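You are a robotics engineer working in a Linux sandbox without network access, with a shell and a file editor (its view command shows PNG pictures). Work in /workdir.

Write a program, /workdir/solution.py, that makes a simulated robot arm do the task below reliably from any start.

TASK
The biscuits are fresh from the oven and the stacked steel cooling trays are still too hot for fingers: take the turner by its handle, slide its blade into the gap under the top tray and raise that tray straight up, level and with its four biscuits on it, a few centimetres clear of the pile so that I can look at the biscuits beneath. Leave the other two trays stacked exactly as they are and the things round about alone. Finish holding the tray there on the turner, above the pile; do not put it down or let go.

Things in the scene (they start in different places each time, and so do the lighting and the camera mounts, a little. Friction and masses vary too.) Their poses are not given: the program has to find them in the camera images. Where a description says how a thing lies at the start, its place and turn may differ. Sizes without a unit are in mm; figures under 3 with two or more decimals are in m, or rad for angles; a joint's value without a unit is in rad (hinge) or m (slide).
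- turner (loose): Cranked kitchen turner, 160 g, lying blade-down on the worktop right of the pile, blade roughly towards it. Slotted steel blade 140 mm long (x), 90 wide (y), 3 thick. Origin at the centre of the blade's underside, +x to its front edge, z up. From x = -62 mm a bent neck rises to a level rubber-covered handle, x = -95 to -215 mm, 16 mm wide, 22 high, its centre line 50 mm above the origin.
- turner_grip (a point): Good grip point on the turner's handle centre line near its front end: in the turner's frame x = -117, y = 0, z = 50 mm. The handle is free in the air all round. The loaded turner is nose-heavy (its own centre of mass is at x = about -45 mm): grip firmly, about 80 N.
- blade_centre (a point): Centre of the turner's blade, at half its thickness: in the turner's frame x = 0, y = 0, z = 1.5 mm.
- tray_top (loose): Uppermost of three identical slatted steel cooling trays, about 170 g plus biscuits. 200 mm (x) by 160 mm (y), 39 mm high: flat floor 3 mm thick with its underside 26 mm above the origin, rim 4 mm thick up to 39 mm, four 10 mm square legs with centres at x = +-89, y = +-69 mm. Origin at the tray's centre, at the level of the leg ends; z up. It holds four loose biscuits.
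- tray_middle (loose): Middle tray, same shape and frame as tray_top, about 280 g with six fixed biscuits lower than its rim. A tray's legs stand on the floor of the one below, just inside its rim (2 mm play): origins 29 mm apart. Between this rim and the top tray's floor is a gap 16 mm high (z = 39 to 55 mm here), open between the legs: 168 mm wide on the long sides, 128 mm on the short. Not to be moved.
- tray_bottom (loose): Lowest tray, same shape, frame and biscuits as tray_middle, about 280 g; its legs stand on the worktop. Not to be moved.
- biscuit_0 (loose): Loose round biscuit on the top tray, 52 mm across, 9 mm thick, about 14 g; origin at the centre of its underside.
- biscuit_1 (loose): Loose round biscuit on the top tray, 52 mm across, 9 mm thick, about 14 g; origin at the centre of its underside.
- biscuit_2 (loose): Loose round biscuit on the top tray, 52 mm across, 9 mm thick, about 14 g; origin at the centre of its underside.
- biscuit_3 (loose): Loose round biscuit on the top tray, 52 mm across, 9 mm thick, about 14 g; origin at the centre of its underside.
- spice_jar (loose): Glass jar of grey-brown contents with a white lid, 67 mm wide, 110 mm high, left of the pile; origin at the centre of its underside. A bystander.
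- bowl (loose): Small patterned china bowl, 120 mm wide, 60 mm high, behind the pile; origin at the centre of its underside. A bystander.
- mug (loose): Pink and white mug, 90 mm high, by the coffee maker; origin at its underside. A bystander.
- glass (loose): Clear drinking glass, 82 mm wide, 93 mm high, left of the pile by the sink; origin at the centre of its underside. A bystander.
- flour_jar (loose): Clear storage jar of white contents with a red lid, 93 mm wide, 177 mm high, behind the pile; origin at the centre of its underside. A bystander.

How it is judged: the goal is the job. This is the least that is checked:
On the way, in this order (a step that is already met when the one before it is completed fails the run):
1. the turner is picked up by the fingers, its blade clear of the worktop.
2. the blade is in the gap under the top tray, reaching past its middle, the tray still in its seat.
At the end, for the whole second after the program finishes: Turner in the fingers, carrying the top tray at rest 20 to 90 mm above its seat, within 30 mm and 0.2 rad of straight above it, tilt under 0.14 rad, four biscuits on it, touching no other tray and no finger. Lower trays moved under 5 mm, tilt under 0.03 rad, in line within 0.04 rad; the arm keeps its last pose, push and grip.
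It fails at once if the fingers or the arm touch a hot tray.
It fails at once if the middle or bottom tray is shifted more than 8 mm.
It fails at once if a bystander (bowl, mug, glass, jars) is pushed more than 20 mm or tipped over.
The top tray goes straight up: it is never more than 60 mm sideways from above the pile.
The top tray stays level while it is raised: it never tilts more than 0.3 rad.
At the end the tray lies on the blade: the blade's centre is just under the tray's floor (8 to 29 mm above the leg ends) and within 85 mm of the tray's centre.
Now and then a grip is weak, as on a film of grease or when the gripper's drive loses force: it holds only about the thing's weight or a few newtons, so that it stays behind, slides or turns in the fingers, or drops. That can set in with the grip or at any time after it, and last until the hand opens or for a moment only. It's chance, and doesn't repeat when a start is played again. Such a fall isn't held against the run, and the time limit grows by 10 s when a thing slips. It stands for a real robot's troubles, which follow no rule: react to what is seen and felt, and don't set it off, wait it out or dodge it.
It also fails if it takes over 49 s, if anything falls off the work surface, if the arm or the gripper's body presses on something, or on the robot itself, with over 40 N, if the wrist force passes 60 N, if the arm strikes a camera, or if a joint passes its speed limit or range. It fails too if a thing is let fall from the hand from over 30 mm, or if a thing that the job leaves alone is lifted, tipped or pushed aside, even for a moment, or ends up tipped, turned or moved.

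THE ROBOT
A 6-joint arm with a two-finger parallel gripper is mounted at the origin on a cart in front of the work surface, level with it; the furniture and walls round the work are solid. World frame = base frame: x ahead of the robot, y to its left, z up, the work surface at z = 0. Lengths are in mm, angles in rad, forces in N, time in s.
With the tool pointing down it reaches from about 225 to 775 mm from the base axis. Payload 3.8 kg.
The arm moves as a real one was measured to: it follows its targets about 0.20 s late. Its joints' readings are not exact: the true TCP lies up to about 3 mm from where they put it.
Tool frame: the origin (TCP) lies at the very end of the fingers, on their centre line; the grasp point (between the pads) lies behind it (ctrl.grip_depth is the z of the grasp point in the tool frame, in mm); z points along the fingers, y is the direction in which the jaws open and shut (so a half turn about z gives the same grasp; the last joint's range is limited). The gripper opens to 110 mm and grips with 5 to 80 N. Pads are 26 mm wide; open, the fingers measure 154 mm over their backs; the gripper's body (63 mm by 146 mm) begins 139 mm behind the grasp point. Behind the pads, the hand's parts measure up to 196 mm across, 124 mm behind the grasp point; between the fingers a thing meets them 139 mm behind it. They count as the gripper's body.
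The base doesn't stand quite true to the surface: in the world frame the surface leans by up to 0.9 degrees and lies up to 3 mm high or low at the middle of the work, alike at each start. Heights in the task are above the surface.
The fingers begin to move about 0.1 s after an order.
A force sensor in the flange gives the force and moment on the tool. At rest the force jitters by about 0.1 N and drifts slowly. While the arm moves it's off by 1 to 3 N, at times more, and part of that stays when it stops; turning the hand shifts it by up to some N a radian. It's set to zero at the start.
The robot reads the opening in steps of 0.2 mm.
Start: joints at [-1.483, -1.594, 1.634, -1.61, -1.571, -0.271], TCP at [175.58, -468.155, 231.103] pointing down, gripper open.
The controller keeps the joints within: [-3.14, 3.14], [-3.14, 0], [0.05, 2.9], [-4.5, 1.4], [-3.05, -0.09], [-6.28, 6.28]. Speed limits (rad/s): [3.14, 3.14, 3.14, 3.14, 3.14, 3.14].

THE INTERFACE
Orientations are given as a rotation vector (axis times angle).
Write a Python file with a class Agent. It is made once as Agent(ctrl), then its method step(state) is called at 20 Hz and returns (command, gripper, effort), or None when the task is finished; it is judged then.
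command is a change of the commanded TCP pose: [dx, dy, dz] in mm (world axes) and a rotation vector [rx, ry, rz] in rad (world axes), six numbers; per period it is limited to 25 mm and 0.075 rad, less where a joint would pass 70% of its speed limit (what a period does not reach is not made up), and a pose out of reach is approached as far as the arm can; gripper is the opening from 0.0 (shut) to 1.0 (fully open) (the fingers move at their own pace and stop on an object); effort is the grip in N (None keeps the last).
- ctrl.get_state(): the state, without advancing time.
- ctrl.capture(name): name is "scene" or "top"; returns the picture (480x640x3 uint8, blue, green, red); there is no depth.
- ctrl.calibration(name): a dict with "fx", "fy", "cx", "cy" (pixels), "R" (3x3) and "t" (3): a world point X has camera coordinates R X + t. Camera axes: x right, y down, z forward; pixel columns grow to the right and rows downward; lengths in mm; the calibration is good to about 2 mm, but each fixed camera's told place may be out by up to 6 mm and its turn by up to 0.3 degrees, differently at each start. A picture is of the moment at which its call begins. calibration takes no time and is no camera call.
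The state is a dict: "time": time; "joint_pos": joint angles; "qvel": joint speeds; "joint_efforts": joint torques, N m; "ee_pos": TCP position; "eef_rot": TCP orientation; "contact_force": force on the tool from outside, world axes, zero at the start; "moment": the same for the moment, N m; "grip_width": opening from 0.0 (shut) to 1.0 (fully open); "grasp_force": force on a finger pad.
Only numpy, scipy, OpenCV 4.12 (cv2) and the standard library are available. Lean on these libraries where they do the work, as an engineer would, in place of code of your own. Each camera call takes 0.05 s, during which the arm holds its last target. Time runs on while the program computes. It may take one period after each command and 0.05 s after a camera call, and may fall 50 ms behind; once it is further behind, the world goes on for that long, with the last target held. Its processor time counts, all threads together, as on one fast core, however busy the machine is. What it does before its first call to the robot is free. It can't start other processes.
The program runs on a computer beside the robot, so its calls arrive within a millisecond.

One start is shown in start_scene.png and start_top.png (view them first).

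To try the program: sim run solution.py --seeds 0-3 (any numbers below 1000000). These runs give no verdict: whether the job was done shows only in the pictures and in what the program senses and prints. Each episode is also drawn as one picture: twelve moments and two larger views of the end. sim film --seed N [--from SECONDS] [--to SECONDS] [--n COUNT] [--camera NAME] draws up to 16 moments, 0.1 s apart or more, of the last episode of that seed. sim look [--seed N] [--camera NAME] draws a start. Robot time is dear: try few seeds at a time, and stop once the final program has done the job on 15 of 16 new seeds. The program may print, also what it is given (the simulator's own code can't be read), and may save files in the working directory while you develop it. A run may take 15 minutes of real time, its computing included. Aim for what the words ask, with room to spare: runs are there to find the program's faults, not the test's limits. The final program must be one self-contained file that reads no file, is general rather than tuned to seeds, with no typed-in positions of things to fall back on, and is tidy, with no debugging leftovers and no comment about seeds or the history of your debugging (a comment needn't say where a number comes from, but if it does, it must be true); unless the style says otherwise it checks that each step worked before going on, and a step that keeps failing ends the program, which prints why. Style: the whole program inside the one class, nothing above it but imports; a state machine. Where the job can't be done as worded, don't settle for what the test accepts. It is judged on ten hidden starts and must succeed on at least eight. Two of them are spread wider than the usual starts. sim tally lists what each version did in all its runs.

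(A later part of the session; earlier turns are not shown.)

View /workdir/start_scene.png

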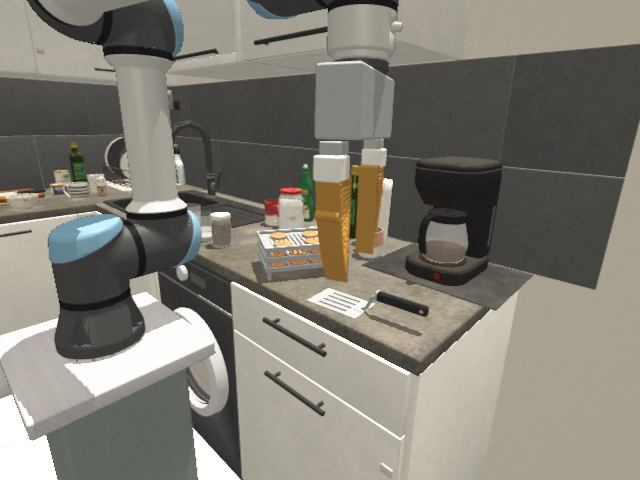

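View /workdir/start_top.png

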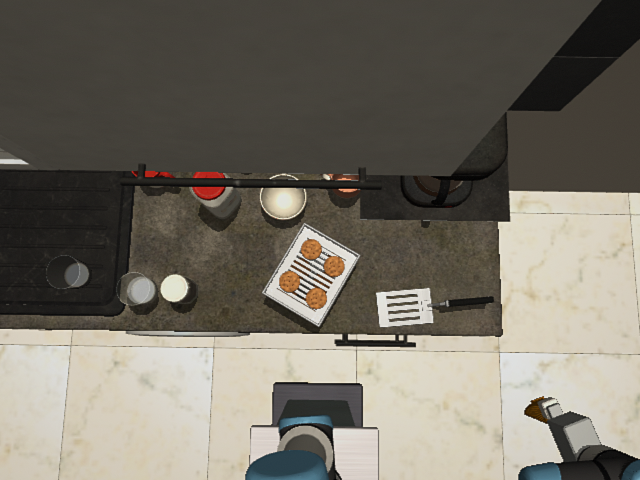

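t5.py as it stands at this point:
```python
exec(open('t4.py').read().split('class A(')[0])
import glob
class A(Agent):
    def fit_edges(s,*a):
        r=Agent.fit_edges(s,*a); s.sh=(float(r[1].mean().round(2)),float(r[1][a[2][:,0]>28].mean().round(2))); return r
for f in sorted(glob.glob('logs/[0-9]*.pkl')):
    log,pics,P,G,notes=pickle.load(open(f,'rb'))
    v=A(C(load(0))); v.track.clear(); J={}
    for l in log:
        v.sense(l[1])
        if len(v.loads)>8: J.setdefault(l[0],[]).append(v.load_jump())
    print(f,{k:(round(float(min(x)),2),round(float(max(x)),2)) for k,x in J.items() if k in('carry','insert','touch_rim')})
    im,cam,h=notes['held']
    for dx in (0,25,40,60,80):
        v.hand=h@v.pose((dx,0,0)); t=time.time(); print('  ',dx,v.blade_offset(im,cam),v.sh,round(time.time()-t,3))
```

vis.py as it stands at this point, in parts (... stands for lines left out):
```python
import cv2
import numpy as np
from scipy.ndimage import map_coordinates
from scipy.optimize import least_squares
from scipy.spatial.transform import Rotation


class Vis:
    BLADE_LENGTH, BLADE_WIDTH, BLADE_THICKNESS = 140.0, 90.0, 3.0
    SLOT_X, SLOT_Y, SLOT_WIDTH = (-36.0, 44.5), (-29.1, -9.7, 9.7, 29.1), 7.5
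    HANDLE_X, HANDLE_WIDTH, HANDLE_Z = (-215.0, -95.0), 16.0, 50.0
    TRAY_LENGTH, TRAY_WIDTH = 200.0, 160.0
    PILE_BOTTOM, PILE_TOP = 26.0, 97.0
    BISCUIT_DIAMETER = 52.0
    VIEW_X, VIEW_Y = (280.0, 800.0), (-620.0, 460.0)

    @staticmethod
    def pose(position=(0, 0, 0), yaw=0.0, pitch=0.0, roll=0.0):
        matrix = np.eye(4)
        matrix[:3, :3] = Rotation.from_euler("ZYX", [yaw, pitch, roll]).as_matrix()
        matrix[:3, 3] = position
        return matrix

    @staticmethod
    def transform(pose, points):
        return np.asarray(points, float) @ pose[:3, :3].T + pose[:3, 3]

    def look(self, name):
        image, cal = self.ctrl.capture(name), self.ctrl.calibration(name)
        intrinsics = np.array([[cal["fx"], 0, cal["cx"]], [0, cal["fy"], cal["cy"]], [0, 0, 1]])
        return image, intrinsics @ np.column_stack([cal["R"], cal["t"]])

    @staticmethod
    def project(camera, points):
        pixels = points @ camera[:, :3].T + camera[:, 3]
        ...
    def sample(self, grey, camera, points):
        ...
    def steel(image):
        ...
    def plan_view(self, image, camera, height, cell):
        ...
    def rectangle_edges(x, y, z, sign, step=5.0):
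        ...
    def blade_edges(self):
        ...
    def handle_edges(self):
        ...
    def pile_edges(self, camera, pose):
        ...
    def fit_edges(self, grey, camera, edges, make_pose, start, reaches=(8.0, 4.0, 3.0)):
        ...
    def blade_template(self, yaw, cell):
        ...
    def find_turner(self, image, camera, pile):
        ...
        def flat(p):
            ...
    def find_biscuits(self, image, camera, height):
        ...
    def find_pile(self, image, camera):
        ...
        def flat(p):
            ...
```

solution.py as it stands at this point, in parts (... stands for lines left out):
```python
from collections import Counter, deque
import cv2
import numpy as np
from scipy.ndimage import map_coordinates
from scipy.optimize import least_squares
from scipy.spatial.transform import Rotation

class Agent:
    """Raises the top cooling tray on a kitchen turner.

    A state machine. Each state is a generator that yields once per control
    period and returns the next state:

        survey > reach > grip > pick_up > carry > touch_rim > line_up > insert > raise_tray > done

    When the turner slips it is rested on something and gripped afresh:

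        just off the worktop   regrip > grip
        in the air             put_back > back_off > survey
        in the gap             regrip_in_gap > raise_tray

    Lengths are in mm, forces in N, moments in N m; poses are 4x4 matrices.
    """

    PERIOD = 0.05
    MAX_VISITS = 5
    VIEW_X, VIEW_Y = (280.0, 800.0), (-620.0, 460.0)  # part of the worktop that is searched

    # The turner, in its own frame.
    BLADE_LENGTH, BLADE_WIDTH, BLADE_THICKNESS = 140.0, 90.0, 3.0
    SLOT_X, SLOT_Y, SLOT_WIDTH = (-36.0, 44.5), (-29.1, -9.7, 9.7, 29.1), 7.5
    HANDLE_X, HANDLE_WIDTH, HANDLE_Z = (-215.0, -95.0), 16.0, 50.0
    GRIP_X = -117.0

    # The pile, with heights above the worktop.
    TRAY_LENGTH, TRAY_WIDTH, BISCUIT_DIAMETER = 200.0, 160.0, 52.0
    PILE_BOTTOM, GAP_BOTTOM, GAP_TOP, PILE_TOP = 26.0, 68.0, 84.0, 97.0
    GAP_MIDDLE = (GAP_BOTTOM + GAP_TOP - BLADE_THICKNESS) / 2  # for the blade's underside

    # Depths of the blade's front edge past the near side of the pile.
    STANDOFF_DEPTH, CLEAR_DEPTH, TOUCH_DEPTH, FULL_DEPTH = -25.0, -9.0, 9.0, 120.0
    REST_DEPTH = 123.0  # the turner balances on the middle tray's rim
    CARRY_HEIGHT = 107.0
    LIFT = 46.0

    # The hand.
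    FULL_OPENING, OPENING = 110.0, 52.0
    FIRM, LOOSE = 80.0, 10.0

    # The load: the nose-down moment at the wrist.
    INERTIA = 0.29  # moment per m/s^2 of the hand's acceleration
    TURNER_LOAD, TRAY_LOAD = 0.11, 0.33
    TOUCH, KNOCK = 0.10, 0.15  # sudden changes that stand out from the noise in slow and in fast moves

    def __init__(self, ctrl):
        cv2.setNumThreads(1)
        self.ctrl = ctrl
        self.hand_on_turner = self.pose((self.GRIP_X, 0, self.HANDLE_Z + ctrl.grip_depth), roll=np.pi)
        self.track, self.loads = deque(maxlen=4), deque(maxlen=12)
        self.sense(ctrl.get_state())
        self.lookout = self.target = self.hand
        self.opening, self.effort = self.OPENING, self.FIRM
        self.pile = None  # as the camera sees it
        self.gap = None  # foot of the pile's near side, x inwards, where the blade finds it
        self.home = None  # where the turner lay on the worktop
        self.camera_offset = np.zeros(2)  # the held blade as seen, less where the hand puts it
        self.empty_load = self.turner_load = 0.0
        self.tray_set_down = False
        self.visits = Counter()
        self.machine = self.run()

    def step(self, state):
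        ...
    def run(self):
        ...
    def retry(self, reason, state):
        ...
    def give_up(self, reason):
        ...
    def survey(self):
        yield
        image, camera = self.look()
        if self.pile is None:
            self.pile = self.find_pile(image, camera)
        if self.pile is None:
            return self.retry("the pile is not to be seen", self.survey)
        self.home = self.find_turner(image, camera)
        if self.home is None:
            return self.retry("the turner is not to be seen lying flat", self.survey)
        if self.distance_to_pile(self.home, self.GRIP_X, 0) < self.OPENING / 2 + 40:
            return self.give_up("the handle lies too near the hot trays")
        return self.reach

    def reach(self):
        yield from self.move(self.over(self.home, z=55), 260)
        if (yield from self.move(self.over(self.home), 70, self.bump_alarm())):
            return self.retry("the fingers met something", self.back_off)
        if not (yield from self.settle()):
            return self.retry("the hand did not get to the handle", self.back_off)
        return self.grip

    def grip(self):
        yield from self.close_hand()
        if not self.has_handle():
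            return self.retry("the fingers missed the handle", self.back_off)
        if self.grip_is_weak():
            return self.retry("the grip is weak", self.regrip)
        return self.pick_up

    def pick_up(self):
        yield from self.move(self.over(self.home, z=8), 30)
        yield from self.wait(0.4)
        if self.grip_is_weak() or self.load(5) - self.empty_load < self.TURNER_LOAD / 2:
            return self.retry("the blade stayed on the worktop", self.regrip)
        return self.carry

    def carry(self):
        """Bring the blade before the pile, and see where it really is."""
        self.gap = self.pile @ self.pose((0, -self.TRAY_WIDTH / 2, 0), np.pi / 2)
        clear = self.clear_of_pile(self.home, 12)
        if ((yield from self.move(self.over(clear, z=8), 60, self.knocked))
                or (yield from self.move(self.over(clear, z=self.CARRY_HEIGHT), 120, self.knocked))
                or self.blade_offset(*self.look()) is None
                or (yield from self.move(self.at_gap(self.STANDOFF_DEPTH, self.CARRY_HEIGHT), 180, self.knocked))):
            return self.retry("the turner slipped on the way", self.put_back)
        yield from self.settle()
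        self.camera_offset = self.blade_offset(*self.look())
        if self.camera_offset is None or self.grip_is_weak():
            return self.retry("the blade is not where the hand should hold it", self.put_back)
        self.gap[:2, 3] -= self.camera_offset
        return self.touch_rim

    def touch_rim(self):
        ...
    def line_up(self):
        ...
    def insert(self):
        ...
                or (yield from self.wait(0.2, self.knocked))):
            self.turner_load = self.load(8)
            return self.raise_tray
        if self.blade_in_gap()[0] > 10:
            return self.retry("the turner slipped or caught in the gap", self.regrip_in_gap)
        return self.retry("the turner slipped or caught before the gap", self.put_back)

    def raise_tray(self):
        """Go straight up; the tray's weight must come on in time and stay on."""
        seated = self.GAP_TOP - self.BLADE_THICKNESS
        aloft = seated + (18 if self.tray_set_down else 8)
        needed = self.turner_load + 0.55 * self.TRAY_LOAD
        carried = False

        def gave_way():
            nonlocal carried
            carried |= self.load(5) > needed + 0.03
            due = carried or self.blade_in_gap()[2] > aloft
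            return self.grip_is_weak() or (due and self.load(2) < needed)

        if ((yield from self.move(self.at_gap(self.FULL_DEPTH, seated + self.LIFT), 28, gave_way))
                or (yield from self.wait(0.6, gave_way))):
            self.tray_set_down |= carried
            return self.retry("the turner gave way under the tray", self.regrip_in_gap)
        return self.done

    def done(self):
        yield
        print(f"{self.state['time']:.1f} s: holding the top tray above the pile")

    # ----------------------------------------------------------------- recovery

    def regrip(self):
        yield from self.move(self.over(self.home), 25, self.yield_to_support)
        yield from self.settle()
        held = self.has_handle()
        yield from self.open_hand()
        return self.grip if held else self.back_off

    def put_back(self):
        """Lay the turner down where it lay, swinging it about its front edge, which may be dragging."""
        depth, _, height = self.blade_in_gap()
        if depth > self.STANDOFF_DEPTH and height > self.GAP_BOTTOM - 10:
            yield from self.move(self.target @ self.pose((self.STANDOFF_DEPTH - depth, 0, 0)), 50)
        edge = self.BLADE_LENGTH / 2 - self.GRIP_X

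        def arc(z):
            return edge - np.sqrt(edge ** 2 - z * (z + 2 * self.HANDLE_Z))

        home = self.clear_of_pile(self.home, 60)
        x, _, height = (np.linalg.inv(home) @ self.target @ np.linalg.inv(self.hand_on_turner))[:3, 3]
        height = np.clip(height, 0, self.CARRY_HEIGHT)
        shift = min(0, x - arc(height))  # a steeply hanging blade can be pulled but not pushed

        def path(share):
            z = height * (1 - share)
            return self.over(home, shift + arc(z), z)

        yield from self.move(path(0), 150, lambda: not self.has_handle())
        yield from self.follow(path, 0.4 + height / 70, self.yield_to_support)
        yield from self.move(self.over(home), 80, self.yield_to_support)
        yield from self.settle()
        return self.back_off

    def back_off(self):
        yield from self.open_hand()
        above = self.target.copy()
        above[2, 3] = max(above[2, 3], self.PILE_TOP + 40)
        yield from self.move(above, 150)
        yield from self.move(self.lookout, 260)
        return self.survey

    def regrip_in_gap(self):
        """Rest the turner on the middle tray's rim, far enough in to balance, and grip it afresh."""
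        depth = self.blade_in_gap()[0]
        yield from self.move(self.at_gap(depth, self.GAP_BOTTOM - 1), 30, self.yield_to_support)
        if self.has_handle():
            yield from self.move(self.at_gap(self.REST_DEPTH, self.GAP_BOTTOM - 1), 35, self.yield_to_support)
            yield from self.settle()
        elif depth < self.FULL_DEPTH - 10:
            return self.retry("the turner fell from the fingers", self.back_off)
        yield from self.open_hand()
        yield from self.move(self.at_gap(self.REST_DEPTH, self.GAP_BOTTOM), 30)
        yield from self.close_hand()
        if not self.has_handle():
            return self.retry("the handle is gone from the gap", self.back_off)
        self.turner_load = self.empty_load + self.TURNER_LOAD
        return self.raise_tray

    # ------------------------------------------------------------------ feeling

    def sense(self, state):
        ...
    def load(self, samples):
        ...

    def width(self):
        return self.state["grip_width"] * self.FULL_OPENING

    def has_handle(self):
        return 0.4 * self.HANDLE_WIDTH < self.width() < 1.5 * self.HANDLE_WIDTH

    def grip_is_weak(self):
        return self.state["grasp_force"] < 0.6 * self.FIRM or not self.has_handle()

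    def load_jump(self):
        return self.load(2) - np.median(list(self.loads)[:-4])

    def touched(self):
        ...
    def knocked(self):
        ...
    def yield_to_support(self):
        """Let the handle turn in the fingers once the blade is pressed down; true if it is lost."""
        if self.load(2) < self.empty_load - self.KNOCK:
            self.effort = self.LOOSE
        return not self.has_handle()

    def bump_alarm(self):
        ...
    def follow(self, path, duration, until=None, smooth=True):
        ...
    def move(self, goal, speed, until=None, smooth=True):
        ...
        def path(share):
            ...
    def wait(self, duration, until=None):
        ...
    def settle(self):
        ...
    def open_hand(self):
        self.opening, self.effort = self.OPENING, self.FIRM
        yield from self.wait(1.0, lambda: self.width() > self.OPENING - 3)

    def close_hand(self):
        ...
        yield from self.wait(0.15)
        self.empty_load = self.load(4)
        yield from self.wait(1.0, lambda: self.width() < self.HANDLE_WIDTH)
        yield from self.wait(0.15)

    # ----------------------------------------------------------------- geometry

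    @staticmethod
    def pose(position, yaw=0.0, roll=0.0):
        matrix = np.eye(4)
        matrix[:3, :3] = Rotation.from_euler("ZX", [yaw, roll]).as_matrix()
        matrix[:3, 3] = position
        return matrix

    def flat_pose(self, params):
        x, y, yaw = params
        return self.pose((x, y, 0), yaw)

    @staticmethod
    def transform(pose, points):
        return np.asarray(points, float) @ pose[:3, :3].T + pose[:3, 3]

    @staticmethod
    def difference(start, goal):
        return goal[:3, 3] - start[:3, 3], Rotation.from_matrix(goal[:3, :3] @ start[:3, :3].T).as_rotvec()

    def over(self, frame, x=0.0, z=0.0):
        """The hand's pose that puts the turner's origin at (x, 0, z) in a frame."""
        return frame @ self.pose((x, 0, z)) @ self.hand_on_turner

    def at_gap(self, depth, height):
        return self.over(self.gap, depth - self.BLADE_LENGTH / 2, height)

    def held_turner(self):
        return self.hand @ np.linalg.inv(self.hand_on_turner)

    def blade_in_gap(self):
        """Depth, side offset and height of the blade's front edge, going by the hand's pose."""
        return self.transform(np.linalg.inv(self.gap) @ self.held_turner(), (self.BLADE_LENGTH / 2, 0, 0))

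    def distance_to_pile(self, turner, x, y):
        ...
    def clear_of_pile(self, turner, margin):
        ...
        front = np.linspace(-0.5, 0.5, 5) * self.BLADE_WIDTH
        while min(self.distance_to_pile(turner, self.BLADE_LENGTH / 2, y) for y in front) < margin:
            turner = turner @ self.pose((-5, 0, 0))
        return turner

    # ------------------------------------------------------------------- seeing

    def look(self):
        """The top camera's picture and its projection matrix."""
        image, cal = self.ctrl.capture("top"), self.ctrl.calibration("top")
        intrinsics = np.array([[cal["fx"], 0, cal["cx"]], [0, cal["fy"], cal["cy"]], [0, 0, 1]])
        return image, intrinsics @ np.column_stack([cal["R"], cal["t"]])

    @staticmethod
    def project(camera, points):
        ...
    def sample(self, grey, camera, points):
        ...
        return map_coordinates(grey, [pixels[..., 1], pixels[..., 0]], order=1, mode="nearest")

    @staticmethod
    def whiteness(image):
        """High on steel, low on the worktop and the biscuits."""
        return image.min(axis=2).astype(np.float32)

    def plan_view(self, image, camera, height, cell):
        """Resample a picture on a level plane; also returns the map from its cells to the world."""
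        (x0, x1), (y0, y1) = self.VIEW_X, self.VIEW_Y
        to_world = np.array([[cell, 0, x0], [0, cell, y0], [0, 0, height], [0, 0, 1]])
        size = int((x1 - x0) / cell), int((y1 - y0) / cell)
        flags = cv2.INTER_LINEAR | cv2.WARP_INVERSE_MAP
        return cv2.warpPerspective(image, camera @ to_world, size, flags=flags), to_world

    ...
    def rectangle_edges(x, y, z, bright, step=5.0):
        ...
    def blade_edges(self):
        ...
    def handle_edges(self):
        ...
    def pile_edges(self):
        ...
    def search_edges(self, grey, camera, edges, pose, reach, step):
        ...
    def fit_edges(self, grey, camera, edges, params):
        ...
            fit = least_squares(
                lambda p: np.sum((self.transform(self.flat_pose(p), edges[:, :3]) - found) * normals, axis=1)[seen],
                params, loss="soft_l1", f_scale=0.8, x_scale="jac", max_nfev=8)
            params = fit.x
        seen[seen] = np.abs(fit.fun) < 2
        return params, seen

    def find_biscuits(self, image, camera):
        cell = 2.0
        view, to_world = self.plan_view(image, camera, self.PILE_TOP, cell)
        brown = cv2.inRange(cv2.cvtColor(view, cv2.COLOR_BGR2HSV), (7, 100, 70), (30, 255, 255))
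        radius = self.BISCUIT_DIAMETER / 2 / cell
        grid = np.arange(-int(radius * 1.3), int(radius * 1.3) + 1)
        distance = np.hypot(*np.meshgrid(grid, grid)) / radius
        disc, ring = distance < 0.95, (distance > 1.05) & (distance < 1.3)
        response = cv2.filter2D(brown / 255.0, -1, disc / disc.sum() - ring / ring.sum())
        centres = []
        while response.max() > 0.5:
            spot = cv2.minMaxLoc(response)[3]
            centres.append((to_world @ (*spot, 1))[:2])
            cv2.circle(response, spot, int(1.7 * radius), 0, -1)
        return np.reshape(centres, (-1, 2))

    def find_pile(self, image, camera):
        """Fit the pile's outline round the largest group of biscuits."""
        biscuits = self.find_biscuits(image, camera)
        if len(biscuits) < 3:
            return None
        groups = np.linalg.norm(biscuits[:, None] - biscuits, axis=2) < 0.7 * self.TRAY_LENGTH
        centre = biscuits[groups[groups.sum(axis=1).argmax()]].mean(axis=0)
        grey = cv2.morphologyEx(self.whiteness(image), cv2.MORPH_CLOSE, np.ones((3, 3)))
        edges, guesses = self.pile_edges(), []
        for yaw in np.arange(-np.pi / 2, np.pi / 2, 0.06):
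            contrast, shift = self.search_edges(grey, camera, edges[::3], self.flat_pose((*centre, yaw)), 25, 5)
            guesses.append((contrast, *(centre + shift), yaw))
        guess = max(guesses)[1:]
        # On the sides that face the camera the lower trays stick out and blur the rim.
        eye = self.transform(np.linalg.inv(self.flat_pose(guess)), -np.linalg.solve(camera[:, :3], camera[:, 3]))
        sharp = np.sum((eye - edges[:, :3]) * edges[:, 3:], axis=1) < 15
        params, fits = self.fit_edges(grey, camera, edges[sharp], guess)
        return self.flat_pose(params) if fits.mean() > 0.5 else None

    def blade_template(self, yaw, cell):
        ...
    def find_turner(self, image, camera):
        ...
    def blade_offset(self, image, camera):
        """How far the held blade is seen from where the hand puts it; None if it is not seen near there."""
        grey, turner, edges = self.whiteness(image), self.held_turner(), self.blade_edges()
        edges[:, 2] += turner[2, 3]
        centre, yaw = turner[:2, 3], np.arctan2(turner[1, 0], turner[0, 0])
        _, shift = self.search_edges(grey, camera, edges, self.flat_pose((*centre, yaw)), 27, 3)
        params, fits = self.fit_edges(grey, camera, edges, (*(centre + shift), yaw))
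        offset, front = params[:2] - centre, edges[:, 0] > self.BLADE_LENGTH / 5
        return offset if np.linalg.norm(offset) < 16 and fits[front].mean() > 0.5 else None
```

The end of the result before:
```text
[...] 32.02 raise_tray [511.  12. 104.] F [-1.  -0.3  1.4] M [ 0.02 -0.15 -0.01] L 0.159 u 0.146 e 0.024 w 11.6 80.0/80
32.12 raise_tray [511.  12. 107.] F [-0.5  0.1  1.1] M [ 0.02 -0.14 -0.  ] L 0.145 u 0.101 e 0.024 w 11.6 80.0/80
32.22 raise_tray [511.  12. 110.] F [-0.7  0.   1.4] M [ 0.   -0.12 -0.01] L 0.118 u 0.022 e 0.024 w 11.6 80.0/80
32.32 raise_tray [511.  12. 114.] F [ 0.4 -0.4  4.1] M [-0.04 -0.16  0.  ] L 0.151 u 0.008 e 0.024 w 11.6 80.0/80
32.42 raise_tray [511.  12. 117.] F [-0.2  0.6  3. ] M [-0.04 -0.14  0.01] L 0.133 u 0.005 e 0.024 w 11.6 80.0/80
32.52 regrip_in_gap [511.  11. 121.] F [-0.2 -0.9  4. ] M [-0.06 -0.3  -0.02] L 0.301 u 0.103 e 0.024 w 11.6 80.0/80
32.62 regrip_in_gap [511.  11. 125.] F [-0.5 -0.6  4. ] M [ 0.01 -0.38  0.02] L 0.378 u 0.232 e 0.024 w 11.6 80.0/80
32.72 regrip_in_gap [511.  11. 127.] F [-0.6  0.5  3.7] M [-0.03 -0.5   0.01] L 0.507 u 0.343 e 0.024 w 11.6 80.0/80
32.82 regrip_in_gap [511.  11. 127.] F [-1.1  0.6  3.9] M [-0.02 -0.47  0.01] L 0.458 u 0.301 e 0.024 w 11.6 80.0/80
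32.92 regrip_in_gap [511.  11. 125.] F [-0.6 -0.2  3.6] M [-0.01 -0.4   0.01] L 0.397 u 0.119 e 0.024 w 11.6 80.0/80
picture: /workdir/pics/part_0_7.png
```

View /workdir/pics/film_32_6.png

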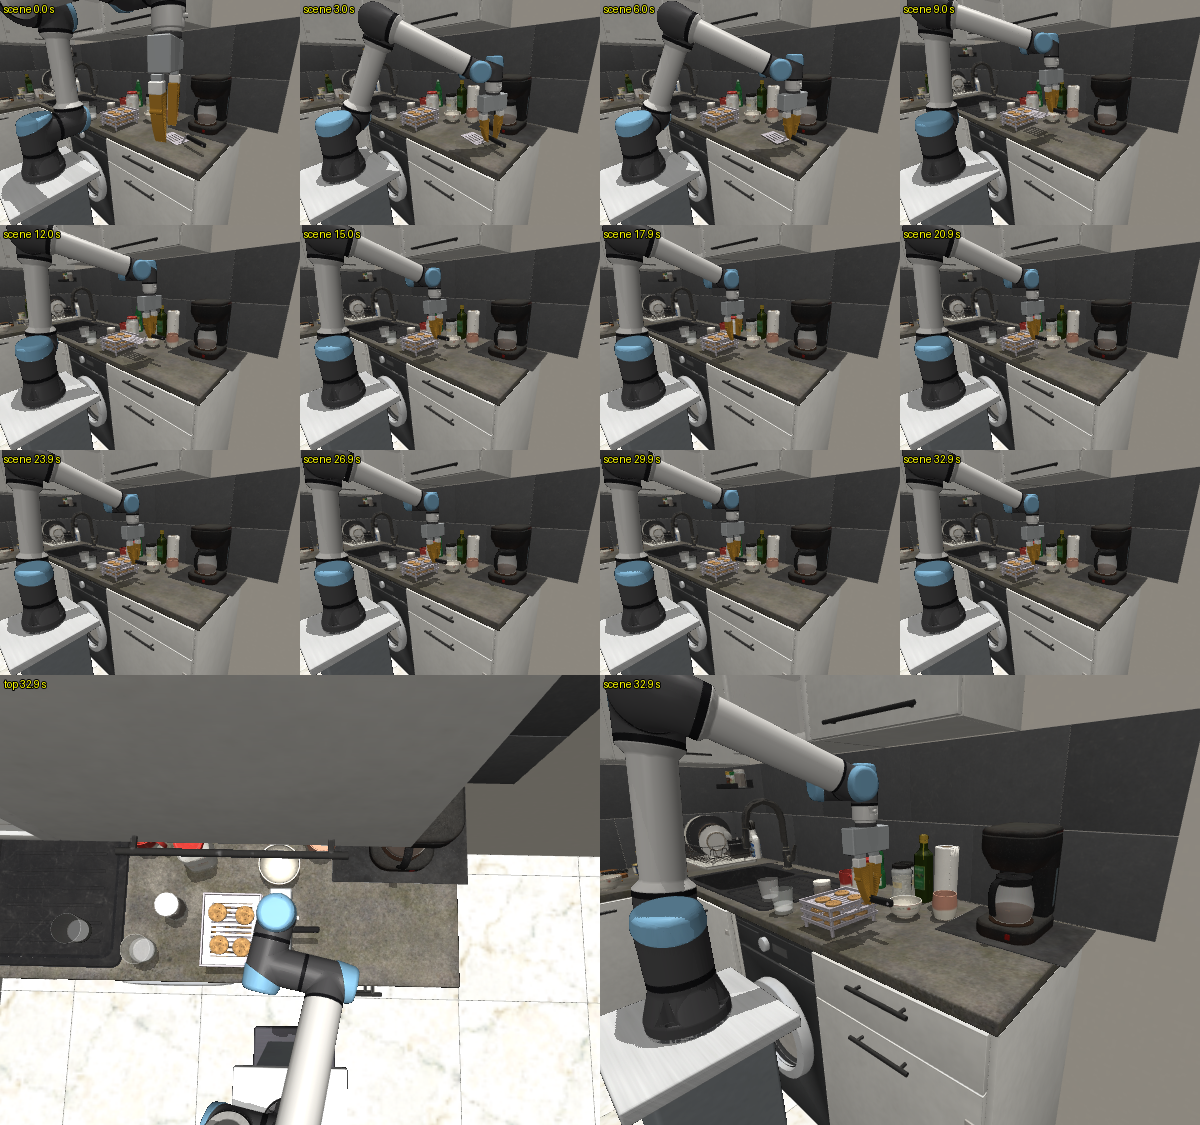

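```bash
cd /workdir; cat > t6.py <<'E'
exec(open('t4.py').read().split('class A(')[0])
import glob
from scipy.spatial.transform import Rotation as R
def P34(c): return K(c)@np.c_[c['R'],c['t']] if isinstance(c,dict) else c
v=Agent(C(load(0)))
def brown(im):
    im=im.astype(np.float32); return np.clip((im[...,2]-im[...,0])/(im[...,2]+20),0,0.5)
ang=np.linspace(0,2*np.pi,16,endpoint=False); circ=np.c_[np.cos(ang),np.sin(ang),0*ang]
disc=np.vstack([circ*10,circ*21]); ring=circ*36
def contrast(g,cam,B,T):
    return (v.sample(g,cam,v.transform(T,B[:,None]+disc)).mean(1)-v.sample(g,cam,v.transform(T,B[:,None]+ring)).mean(1))
items=[]
for f in sorted(glob.glob('logs/[0-9]*.pkl')):
    log,pics,P,G,notes=pickle.load(open(f,'rb'))
    if pics[-1][0]!='done': continue
    ref=[p for p in pics if p[0]=='grip'] or pics
    items.append((f,pics[0],ref[0],pics[-1],P,pics[-1][1][2,3]-31.1-G[2,3]-81))
for f,l in (('logs/p_575.pkl',48),('logs/p_505.pkl',48)):
    log,pics,P,T=pickle.load(open(f,'rb')); items.append((f,pics[0],pics[1],pics[-1],P,pics[-1][1][2,3]-31.1-81-1))
out=[]
for f,p0,pr,pe,P,lift in items:
    B=v.find_biscuits(p0[2][0],P34(p0[2][1])); B=np.c_[B,np.full(len(B),96.)]
    cam=P34(pr[3][1]); g=brown(pr[3][0]); t=time.time()
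    sh=lambda du,dv:np.array([[1,0,du],[0,1,dv],[0,0,1]])@cam
    s0,du,dv=max((contrast(g,sh(a,b),B,np.eye(4)).mean(),a,b) for a in np.arange(-8,8.1,1) for b in np.arange(-7,7.1,.5))
    cam=sh(du,dv); g=brown(pe[3][0]); t=time.time()-t
    F=P@v.pose((0,-80+120-187,131),np.pi/2)
    def TT(th):
        r=np.eye(4); r[:3,:3]=R.from_rotvec((0,th,0)).as_matrix(); return v.pose((0,0,lift))@F@r@np.linalg.inv(F)
    ths=np.arange(-.2,.3,.005); sc=np.array([contrast(g,cam,B,TT(th)).mean() for th in ths]); th=ths[sc.argmax()]
    print(f,'ref %.2f'%s0,du,dv,'lift %.0f th %.3f score %.2f'%(lift,th,sc.max()),contrast(g,cam,B,TT(th)).round(2),'2nd %.2f'%sc[abs(ths-th)>.06].max(),round(t,2))
    big=cv2.resize(pe[3][0],None,fx=4,fy=4,interpolation=cv2.INTER_CUBIC)
    for p in v.project(cam,v.transform(TT(th),np.vstack([(B[:,None]+circ*26).reshape(-1,3),v.transform(P,v.pile_edges()[::2,:3])]))): cv2.circle(big,tuple(np.round(p*4+1.5).astype(int)),1,(255,0,0),-1)
    c=(v.project(cam,P[:3,3]+(0,0,100))*4).astype(int); out.append(big[c[1]-190:c[1]+190,c[0]-240:c[0]+240])
out=(out+[0*out[0]]*4)[:12]
cv2.imwrite('a.png',np.vstack([np.hstack(out[i:i+4]) for i in (0,4,8)]))
E
python3 t6.py
```

View /workdir/a.png

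```text
logs/4937_612.pkl ref 0.29 1.0 1.0 lift 46 th 0.010 score 0.23 [0.24 0.29 0.1  0.28] 2nd 0.07 0.03
logs/4970_552.pkl ref 0.29 -2.0 2.5 lift 46 th 0.000 score 0.25 [0.28 0.16 0.29 0.27] 2nd 0.11 0.03
logs/5016_1025.pkl ref 0.28 -3.0 2.0 lift 46 th 0.000 score 0.22 [0.16 0.17 0.28 0.28] 2nd 0.09 0.03
logs/5043_2546.pkl ref 0.21 -1.0 2.5 lift 46 th -0.015 score 0.20 [0.25 0.08 0.24 0.23] 2nd 0.07 0.03
logs/5045_2554.pkl ref 0.23 -1.0 2.0 lift 46 th -0.005 score 0.19 [0.24 0.05 0.24 0.23] 2nd 0.08 0.03
logs/5074_2645.pkl ref 0.28 1.0 2.0 lift 46 th 0.020 score 0.20 [0.1  0.27 0.18 0.25] 2nd 0.08 0.03
logs/5146_-61.pkl ref 0.29 1.0 0.0 lift 46 th 0.005 score 0.24 [0.14 0.26 0.27 0.28] 2nd 0.04 0.03
logs/5277_1852.pkl ref 0.23 -3.0 1.5 lift 46 th 0.015 score 0.23 [0.24 0.25 0.23 0.21] 2nd 0.08 0.03
logs/5634_1764.pkl ref 0.31 -1.0 1.0 lift 46 th 0.020 score 0.29 [0.28 0.28 0.31 0.29] 2nd 0.03 0.03
logs/5748_1212.pkl ref 0.29 0.0 2.0 lift 46 th 0.010 score 0.17 [0.06 0.27 0.09 0.28] 2nd 0.12 0.03
logs/p_575.pkl ref 0.29 0.0 -0.5 lift 57 th 0.115 score 0.14 [0.1  0.09 0.15 0.22] 2nd 0.04 0.03
logs/p_505.pkl ref 0.27 3.0 1.5 lift 48 th 0.005 score 0.22 [0.15 0.23 0.25 0.25] 2nd 0.07 0.03
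```

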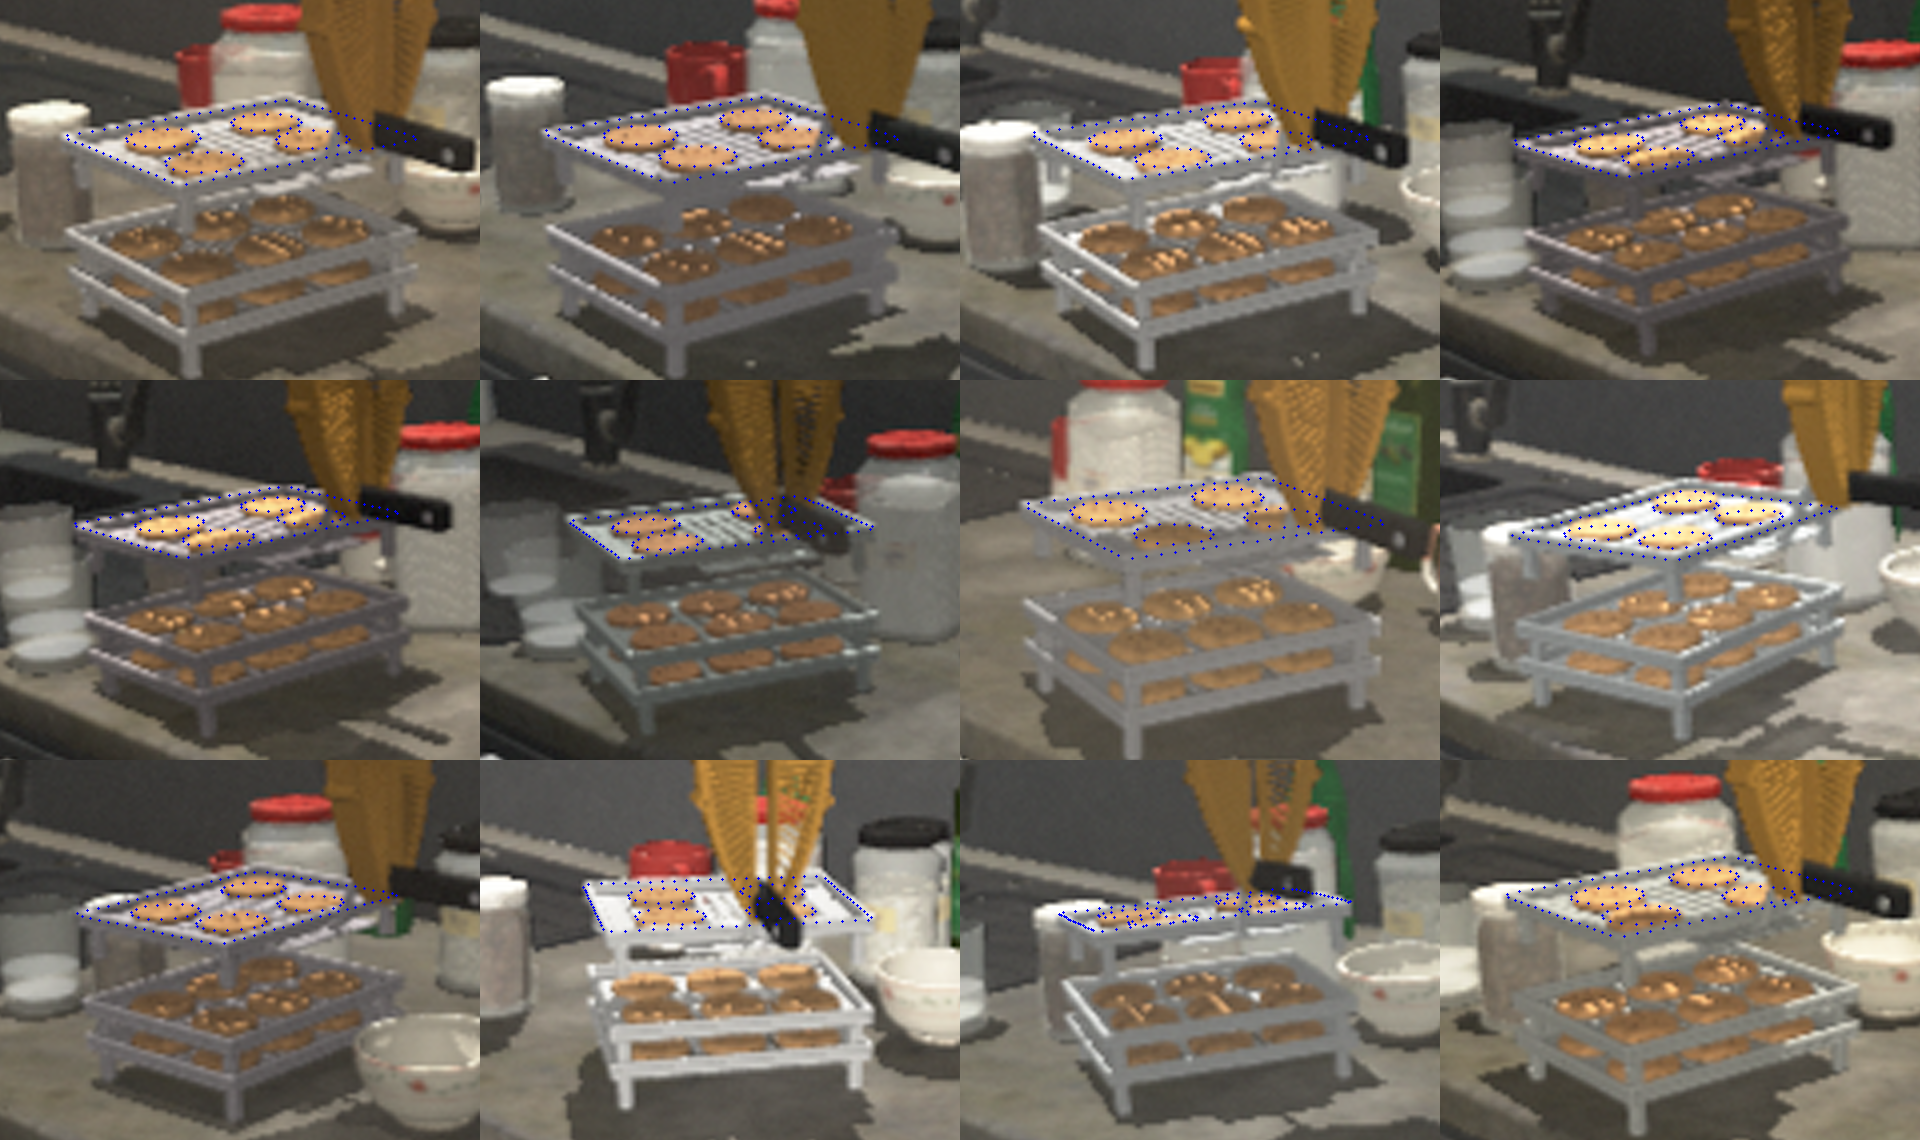

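```bash
cd /workdir; cat > ed.py <<'E'
s=open('solution.py').read()
def rep(a,b,n=1):
    global s
    assert s.count(a)==n,(s.count(a),a)
    s=s.replace(a,b)
def between(a,b,new):
    global s
    i=s.index(a); j=s.index(b,i); s=s[:i]+new+s[j:]
def save(): open('solution.py','w').write(s)
E
python3 - <<'E'
exec(open('ed.py').read())
rep("""        survey > reach > grip > pick_up > carry > touch_rim > line_up > insert > raise_tray > done
""","""        survey > reach > grip > pick_up > carry > touch_rim > line_up > insert
               > raise_tray > level > done
""")
rep("MAX_VISITS = 5","MAX_VISITS = 6")
rep("9.0, 120.0\n    REST_DEPTH = 123.0  # the turner balances on the middle tray's rim\n","9.0, 121.0\n")
rep("80.0, 10.0","80.0, 5.0")
rep("    TRAY_LENGTH, TRAY_WIDTH, BISCUIT_DIAMETER = 200.0, 160.0, 52.0\n","    TRAY_LENGTH, TRAY_WIDTH = 200.0, 160.0\n    BISCUIT_DIAMETER, BISCUIT_TOP = 52.0, 96.0\n")
rep("    GAP_MIDDLE = (GAP_BOTTOM + GAP_TOP - BLADE_THICKNESS) / 2  # for the blade's underside\n","""
    # Heights of the blade's underside.
    GAP_MIDDLE = (GAP_BOTTOM + GAP_TOP - BLADE_THICKNESS) / 2
    UNDER_TRAY = GAP_TOP - BLADE_THICKNESS
    CARRY_HEIGHT = PILE_TOP + 10
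    RAISED = UNDER_TRAY + 46
""")
rep("    CARRY_HEIGHT = 107.0\n    LIFT = 46.0\n","")
rep("        self.hand_on_turner = self.pose((self.GRIP_X, 0, self.HANDLE_Z + ctrl.grip_depth), roll=np.pi)\n","")
between("        self.pile = None  #","        self.visits =","""        self.pile = self.biscuits = None  # as the top camera sees them
        self.scene_camera = None  # adjusted to agree with the top camera
        self.home = None  # where the turner lay on the worktop
        self.gap = None  # foot of the pile's near side, x inwards, where the blade finds it
        self.camera_offset = None  # the held blade as seen, less where the hand puts it
        self.droop = 0.0  # the turner's nose-down turn in the fingers
        self.slide = 0.0  # the tray's shift along the blade
        self.empty_load = self.turner_load = 0.0
        self.tray_set_down = False
""")
rep('''            self.pile = self.find_pile(image, camera)
''','''            self.biscuits = self.find_biscuits(image, camera)
            self.pile = self.find_pile(image, camera)
''')
rep('''self.back_off)
        return self.grip

''','''self.back_off)
        if self.scene_camera is None:
            self.scene_camera = self.align_to_biscuits(*self.look("scene"))
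        return self.grip

''')
rep("self.look()",'self.look("top")',4)
rep("        self.gap = self.pile @ self.pose((0, -self.TRAY_WIDTH / 2, 0), np.pi / 2)\n","        self.gap = self.seen_gap()\n")
rep("        yield from self.wait(0.4)\n","        yield from self.wait(0.4, self.grip_is_weak)\n")
between("    def raise_tray(self)","    def done(self)",'''    def raise_tray(self):
        """Go straight up; the tray's weight must come on in time and stay on."""
        aloft = self.UNDER_TRAY + (28 if self.tray_set_down else 18)
        carried = False

        def gave_way():
            nonlocal carried
            carried |= self.tray_share(5) > 0.75
            due = carried or self.blade_in_gap()[2] > aloft
            return self.grip_is_weak() or (due and self.tray_share(2) < 0.5)

        stopped = yield from self.move(self.at_gap(self.FULL_DEPTH - self.slide, self.RAISED), 28, gave_way)
        yield from self.settle()
        if not self.carries_tray():
            self.tray_set_down |= carried
            return self.retry("the turner gave way under the tray", self.regrip_in_gap)
        return self.retry("the grip faltered but holds", self.raise_tray) if stopped else self.level

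    def level(self):
        """Look at the raised tray; make up for any droop or slide."""
        seen = self.droop_and_slide()
        yield
        if not self.carries_tray() or (seen is None and not self.tray_set_down):
            self.tray_set_down = True
            return self.retry("the tray is not carried level", self.regrip_in_gap)
        if seen is None:
            return self.give_up("the tray is on the turner, but its biscuits are not to be seen")
        tilt, shift = seen[0] - self.droop, seen[1] - self.slide
        if abs(tilt) < 0.035 and abs(shift) < 7:
            return self.done
        self.droop, self.slide = seen
        return self.retry(f"the tray is {tilt:.2f} rad and {shift:.0f} mm out", self.raise_tray)

''')
between("    def regrip_in_gap(self)","        yield from self.close_hand()\n        if not self.has_handle():\n            return self.retry(\"the handle is gone",'''    def regrip_in_gap(self):
        """Rest the turner on the middle tray's rim, far enough in to balance, and grip it afresh."""
        depth = self.blade_in_gap()[0]
        yield from self.move(self.at_gap(depth, self.GAP_BOTTOM + 1.5), 30, self.yield_to_support)
        if depth < self.FULL_DEPTH - 3 and self.has_handle():
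            if not self.grip_is_weak():
                self.effort = self.LOOSE
            for goal in (depth, self.FULL_DEPTH):  # handle low, so that the edge rides over the biscuits
                yield from self.move(self.at_gap(goal, self.GAP_BOTTOM - 1), 35, self.lost_handle)
        yield from self.settle()
        if self.lost_handle() and self.blade_in_gap()[0] < self.FULL_DEPTH - 10:
            return self.retry("the turner fell from the fingers", self.back_off)
        yield from self.open_hand()
        yield from self.move(self.at_gap(self.FULL_DEPTH, self.GAP_BOTTOM), 30)
''')
rep("150, lambda: not self.has_handle())","150, self.lost_handle)")
rep("np.linalg.inv(self.hand_on_turner))[:3, 3]","np.linalg.inv(self.hand_on_turner(0)))[:3, 3]")
rep('''    def grip_is_weak(self):''','''    def lost_handle(self):
        return not self.has_handle()

    def grip_is_weak(self):''')
rep("self.FIRM or not self.has_handle()\n",'''self.FIRM or self.lost_handle()

    def tray_share(self, samples):
        """The share of the tray's weight that is on the blade."""
        return (self.load(samples) - self.turner_load) / self.TRAY_LOAD

    def carries_tray(self):
        return not self.grip_is_weak() and self.tray_share(3) > 0.6
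''')
rep("            self.effort = self.LOOSE\n        return not self.has_handle()","            self.effort = self.LOOSE\n        return self.lost_handle()")
rep("self.OPENING, self.FIRM\n        yield","self.OPENING, self.FIRM\n        self.droop = self.slide = 0.0\n        yield")
rep("yaw=0.0, roll=0.0","yaw=0.0, pitch=0.0, roll=0.0"); rep('"ZX", [yaw, roll]','"ZYX", [yaw, pitch, roll]')
rep('''    def over(self, frame''','''    def hand_on_turner(self, droop):
        grip_point = self.pose((self.GRIP_X, 0, self.HANDLE_Z), pitch=-droop, roll=np.pi)
        return grip_point @ self.pose((0, 0, -self.grip_depth))

    def over(self, frame''')
rep("        self.ctrl = ctrl\n","        self.ctrl, self.grip_depth = ctrl, ctrl.grip_depth\n")
rep("z)) @ self.hand_on_turner\n","z)) @ self.hand_on_turner(self.droop)\n")
rep('''    def held_turner(self):
        return self.hand @ np.linalg.inv(self.hand_on_turner)
''','''    def seen_gap(self):
        return self.pile @ self.pose((0, -self.TRAY_WIDTH / 2, 0), np.pi / 2)

    def held_turner(self, droop):
        return self.hand @ np.linalg.inv(self.hand_on_turner(droop))
''')
rep("self.held_turner()","self.held_turner(self.droop)",2)
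rep('''    def look(self):
        """The top camera's picture and its projection matrix."""
        image, cal = self.ctrl.capture("top"), self.ctrl.calibration("top")''','''    def look(self, name):
        """A camera's picture and its projection matrix."""
        image, cal = self.ctrl.capture(name), self.ctrl.calibration(name)''')
rep("camera, self.PILE_TOP, cell)","camera, self.BISCUIT_TOP, cell)")
rep('''    def find_biscuits(self, image, camera):
''','''    def find_biscuits(self, image, camera):
        """The largest group of brown discs at the top tray's height."""
''')
between("            centres.append(","        grey = cv2.morph",'''            centres.append((to_world @ (*spot, 1))[:3])
            cv2.circle(response, spot, int(1.7 * radius), 0, -1)
        centres = np.reshape(centres, (-1, 3))
        groups = np.linalg.norm(centres[:, None] - centres, axis=2) < 0.7 * self.TRAY_LENGTH
        return max((centres[group] for group in groups), key=len, default=centres)

    def find_pile(self, image, camera):
        """Fit the top tray's rim round the biscuits."""
        if len(self.biscuits) < 3:
            return None
        centre = self.biscuits[:, :2].mean(axis=0)
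''')
s+='''
    def biscuit_match(self, brown, camera, pose, centres):
        """How much browner than their surroundings discs are at centres (..., n, 3) in a frame."""
        angles = np.linspace(0, 2 * np.pi, 16, endpoint=False)
        circle = self.BISCUIT_DIAMETER / 2 * np.column_stack([np.cos(angles), np.sin(angles), 0 * angles])
        inner, outer, around = (
            self.sample(brown, camera, self.transform(pose, centres[..., None, :] + scale * circle)).mean(axis=(-2, -1))
            for scale in (0.4, 0.8, 1.4))
        return (inner + outer) / 2 - around

    def align_to_biscuits(self, image, camera):
        """The camera, shifted so that it sees the biscuits where the top camera does."""
        brown = self.brownness(image)
        shifted = [np.array([[1, 0, u], [0, 1, v], [0, 0, 1]]) @ camera
                   for u in np.arange(-9, 9.1, 1.0) for v in np.arange(-8, 8.1, 0.5)]
        return max(shifted, key=lambda trial: self.biscuit_match(brown, trial, np.eye(4), self.biscuits))

    def droop_and_slide(self):
        """Fit the raised tray's biscuits in both cameras; None if the side view does not show them."""
        (top, top_camera), (scene, _) = self.look("top"), self.look("scene")
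        views = (self.brownness(scene), self.scene_camera), (self.brownness(top), top_camera)
        to_seen = self.seen_gap() @ np.linalg.inv(self.gap)
        seated = self.seen_gap() @ self.pose((self.FULL_DEPTH - self.BLADE_LENGTH / 2, 0, self.UNDER_TRAY))
        droops, slides = self.droop + np.arange(-0.15, 0.25, 0.01), np.arange(-12.0, 37.0, 3.0)
        centres = self.transform(np.linalg.inv(seated), self.biscuits) + slides[:, None, None] * (1, 0, 0)
        poses = [to_seen @ self.held_turner(droop) for droop in droops]
        side, above = (np.array([self.biscuit_match(*view, pose, centres) for pose in poses]) for view in views)
        best = np.unravel_index(np.argmax(side + above), side.shape)
        return (droops[best[0]], slides[best[1]]) if side[best] > 0.08 else None
'''
rep('''    def plan_view(''','''    @staticmethod
    def brownness(image):
        blue, _, red = cv2.split(image.astype(np.float32))
        return np.clip((red - blue) / (red + 20), 0, 0.5)

    def plan_view(''')
save()
w=open('wrap.txt').read()
w=w.replace("    def inject(s,out): return out\n",'''    def droop_and_slide(s):
        r=Base.droop_and_slide(s); print('seen',r and np.round(r,3)); return r
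    FAULT=None; f0=None; fdone=False
    def inject(s,out):
        if s.FAULT is None or s.fdone: return out
        tag,delay,dur,width=s.FAULT; t=s.state['time']
        if s.f0 is None and s.tag==tag and t-s.t0>=delay: s.f0=t; print('%.1f s: FORCED WEAK'%t)
        if s.f0 is None: return out
        if t-s.f0>dur or out[1]>0: s.fdone=True; return out
        return out[0],width/110,out[2] if width else 5
''').replace("('survey','done')","('survey','done','regrip_in_gap','back_off')")
open('wrap.txt','w').write(w)
E
cat > mk.sh <<'E'
cat solution.py wrap.txt > dev.py; [ -n "$1" ] && echo "Agent.FAULT=$1" >> dev.py; sim run dev.py --seeds $2 | grep -v -e printed -e '^[0-9]* run' | sed 's/(forces smoothed.*limit)//'
E
sh mk.sh "" 16-17; sh mk.sh "('raise_tray',1.5,99,15.6)" 18;  sh mk.sh "('carry',1.6,99,15.6)" 19; sh mk.sh "('insert',1.5,99,15.6)" 20
```

```text
seed 16: ran (17.32 s, 0.22 s of it while the program computed)
  peaks : {'wrist_N': 4.33, 'joint_speed': 0.33}
    offset [-1.3  1.1] 0.98 1.0
    offset [ 0.4 -0.3] 1.0 1.0
    gap dz -0.1 home [ 557. -258.] pile [563.  30.]
    offset [ 0.7 -0.3] 1.0 1.0
    seen [0.02 0.  ]
    16.0 s: holding the top tray above the pile
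    log 5629_300 load 0.38
seed 17: ran (39.88 s, 0.33 s of it while the program computed)
  peaks : {'wrist_N': 4.05, 'joint_speed': 0.36}
    4.1 s: the blade stayed on the worktop; next: regrip
    5.7 s: the blade stayed on the worktop; next: regrip
    7.2 s: the blade stayed on the worktop; next: regrip
    offset [-4.7  0.7] 0.99 1.0
    offset [-4.8 -0.1] 0.96 1.0
    15.3 s: the blade did not meet the rim; next: put_back
    offset [-3.2  0.8] 0.99 1.0
    offset [-3.3  0.1] 0.96 0.96
    gap dz -0.6 home [ 501. -231.] pile [570. 168.]
    offset [-3.2  0.2] 0.96 1.0
    seen [0.06 0.  ]
    37.2 s: the tray is 0.06 rad and 0 mm out; next: raise_tray
    seen [0.07 0.  ]
    38.6 s: holding the top tray above the pile
    log 5704_1676 load 0.59
seed 16 drawn, picture: /workdir/pics/film_34_16.png
seed 17 drawn, picture: /workdir/pics/film_34_17.png
seed 18: ran (23.27 s, 0.23 s of it while the program computed)
  peaks : {'wrist_N': 3.56, 'joint_speed': 0.23}
    offset [2.5 0.8] 0.82 1.0
    offset [-0.2  1.6] 0.94 1.0
    gap dz -0.0 home [ 561. -101.] pile [554. 183.]
    offset [-0.2  1.7] 0.88 1.0
    16.1 s: FORCED WEAK
    16.5 s: the turner gave way under the tray; next: regrip_in_gap
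    seen [0.01 6.  ]
    22.0 s: holding the top tray above the pile
    log 5536_1825 load 0.23
seed 18 drawn, picture: /workdir/pics/film_35_18.png
seed 19: ran (28.62 s, 0.33 s of it while the program computed)
  peaks : {'wrist_N': 4.16, 'joint_speed': 0.44}
    offset [ 1.3 -0.1] 0.99 1.0
    5.7 s: FORCED WEAK
    5.9 s: the turner slipped on the way; next: put_back
    offset [ 1.3 -0.2] 0.99 1.0
    offset [-2.   0.3] 0.91 1.0
    gap dz -0.1 home [ 522. -249.] pile [553. 101.]
    offset [-2.   0.3] 0.93 1.0
    seen [ 0. -3.]
    27.3 s: holding the top tray above the pile
    log 5527_1007 load 0.32
seed 19 drawn, picture: /workdir/pics/film_36_19.png
seed 20: ran (19.87 s, 0.22 s of it while the program computed)
  peaks : {'wrist_N': 3.77, 'joint_speed': 0.39}
    offset [0.3 0.7] 0.68 0.94
    offset [0.  1.3] 0.76 0.89
    gap dz 1.0 home [ 506. -168.] pile [547. 165.]
    offset [0.  1.2] 0.83 0.91
    11.6 s: FORCED WEAK
    11.8 s: the turner slipped or caught in the gap; next: regrip_in_gap
    seen [0.01 0.  ]
    18.6 s: holding the top tray above the pile
    log 5465_1654 load 0.33
seed 20 drawn, picture: /workdir/pics/film_37_20.png
```

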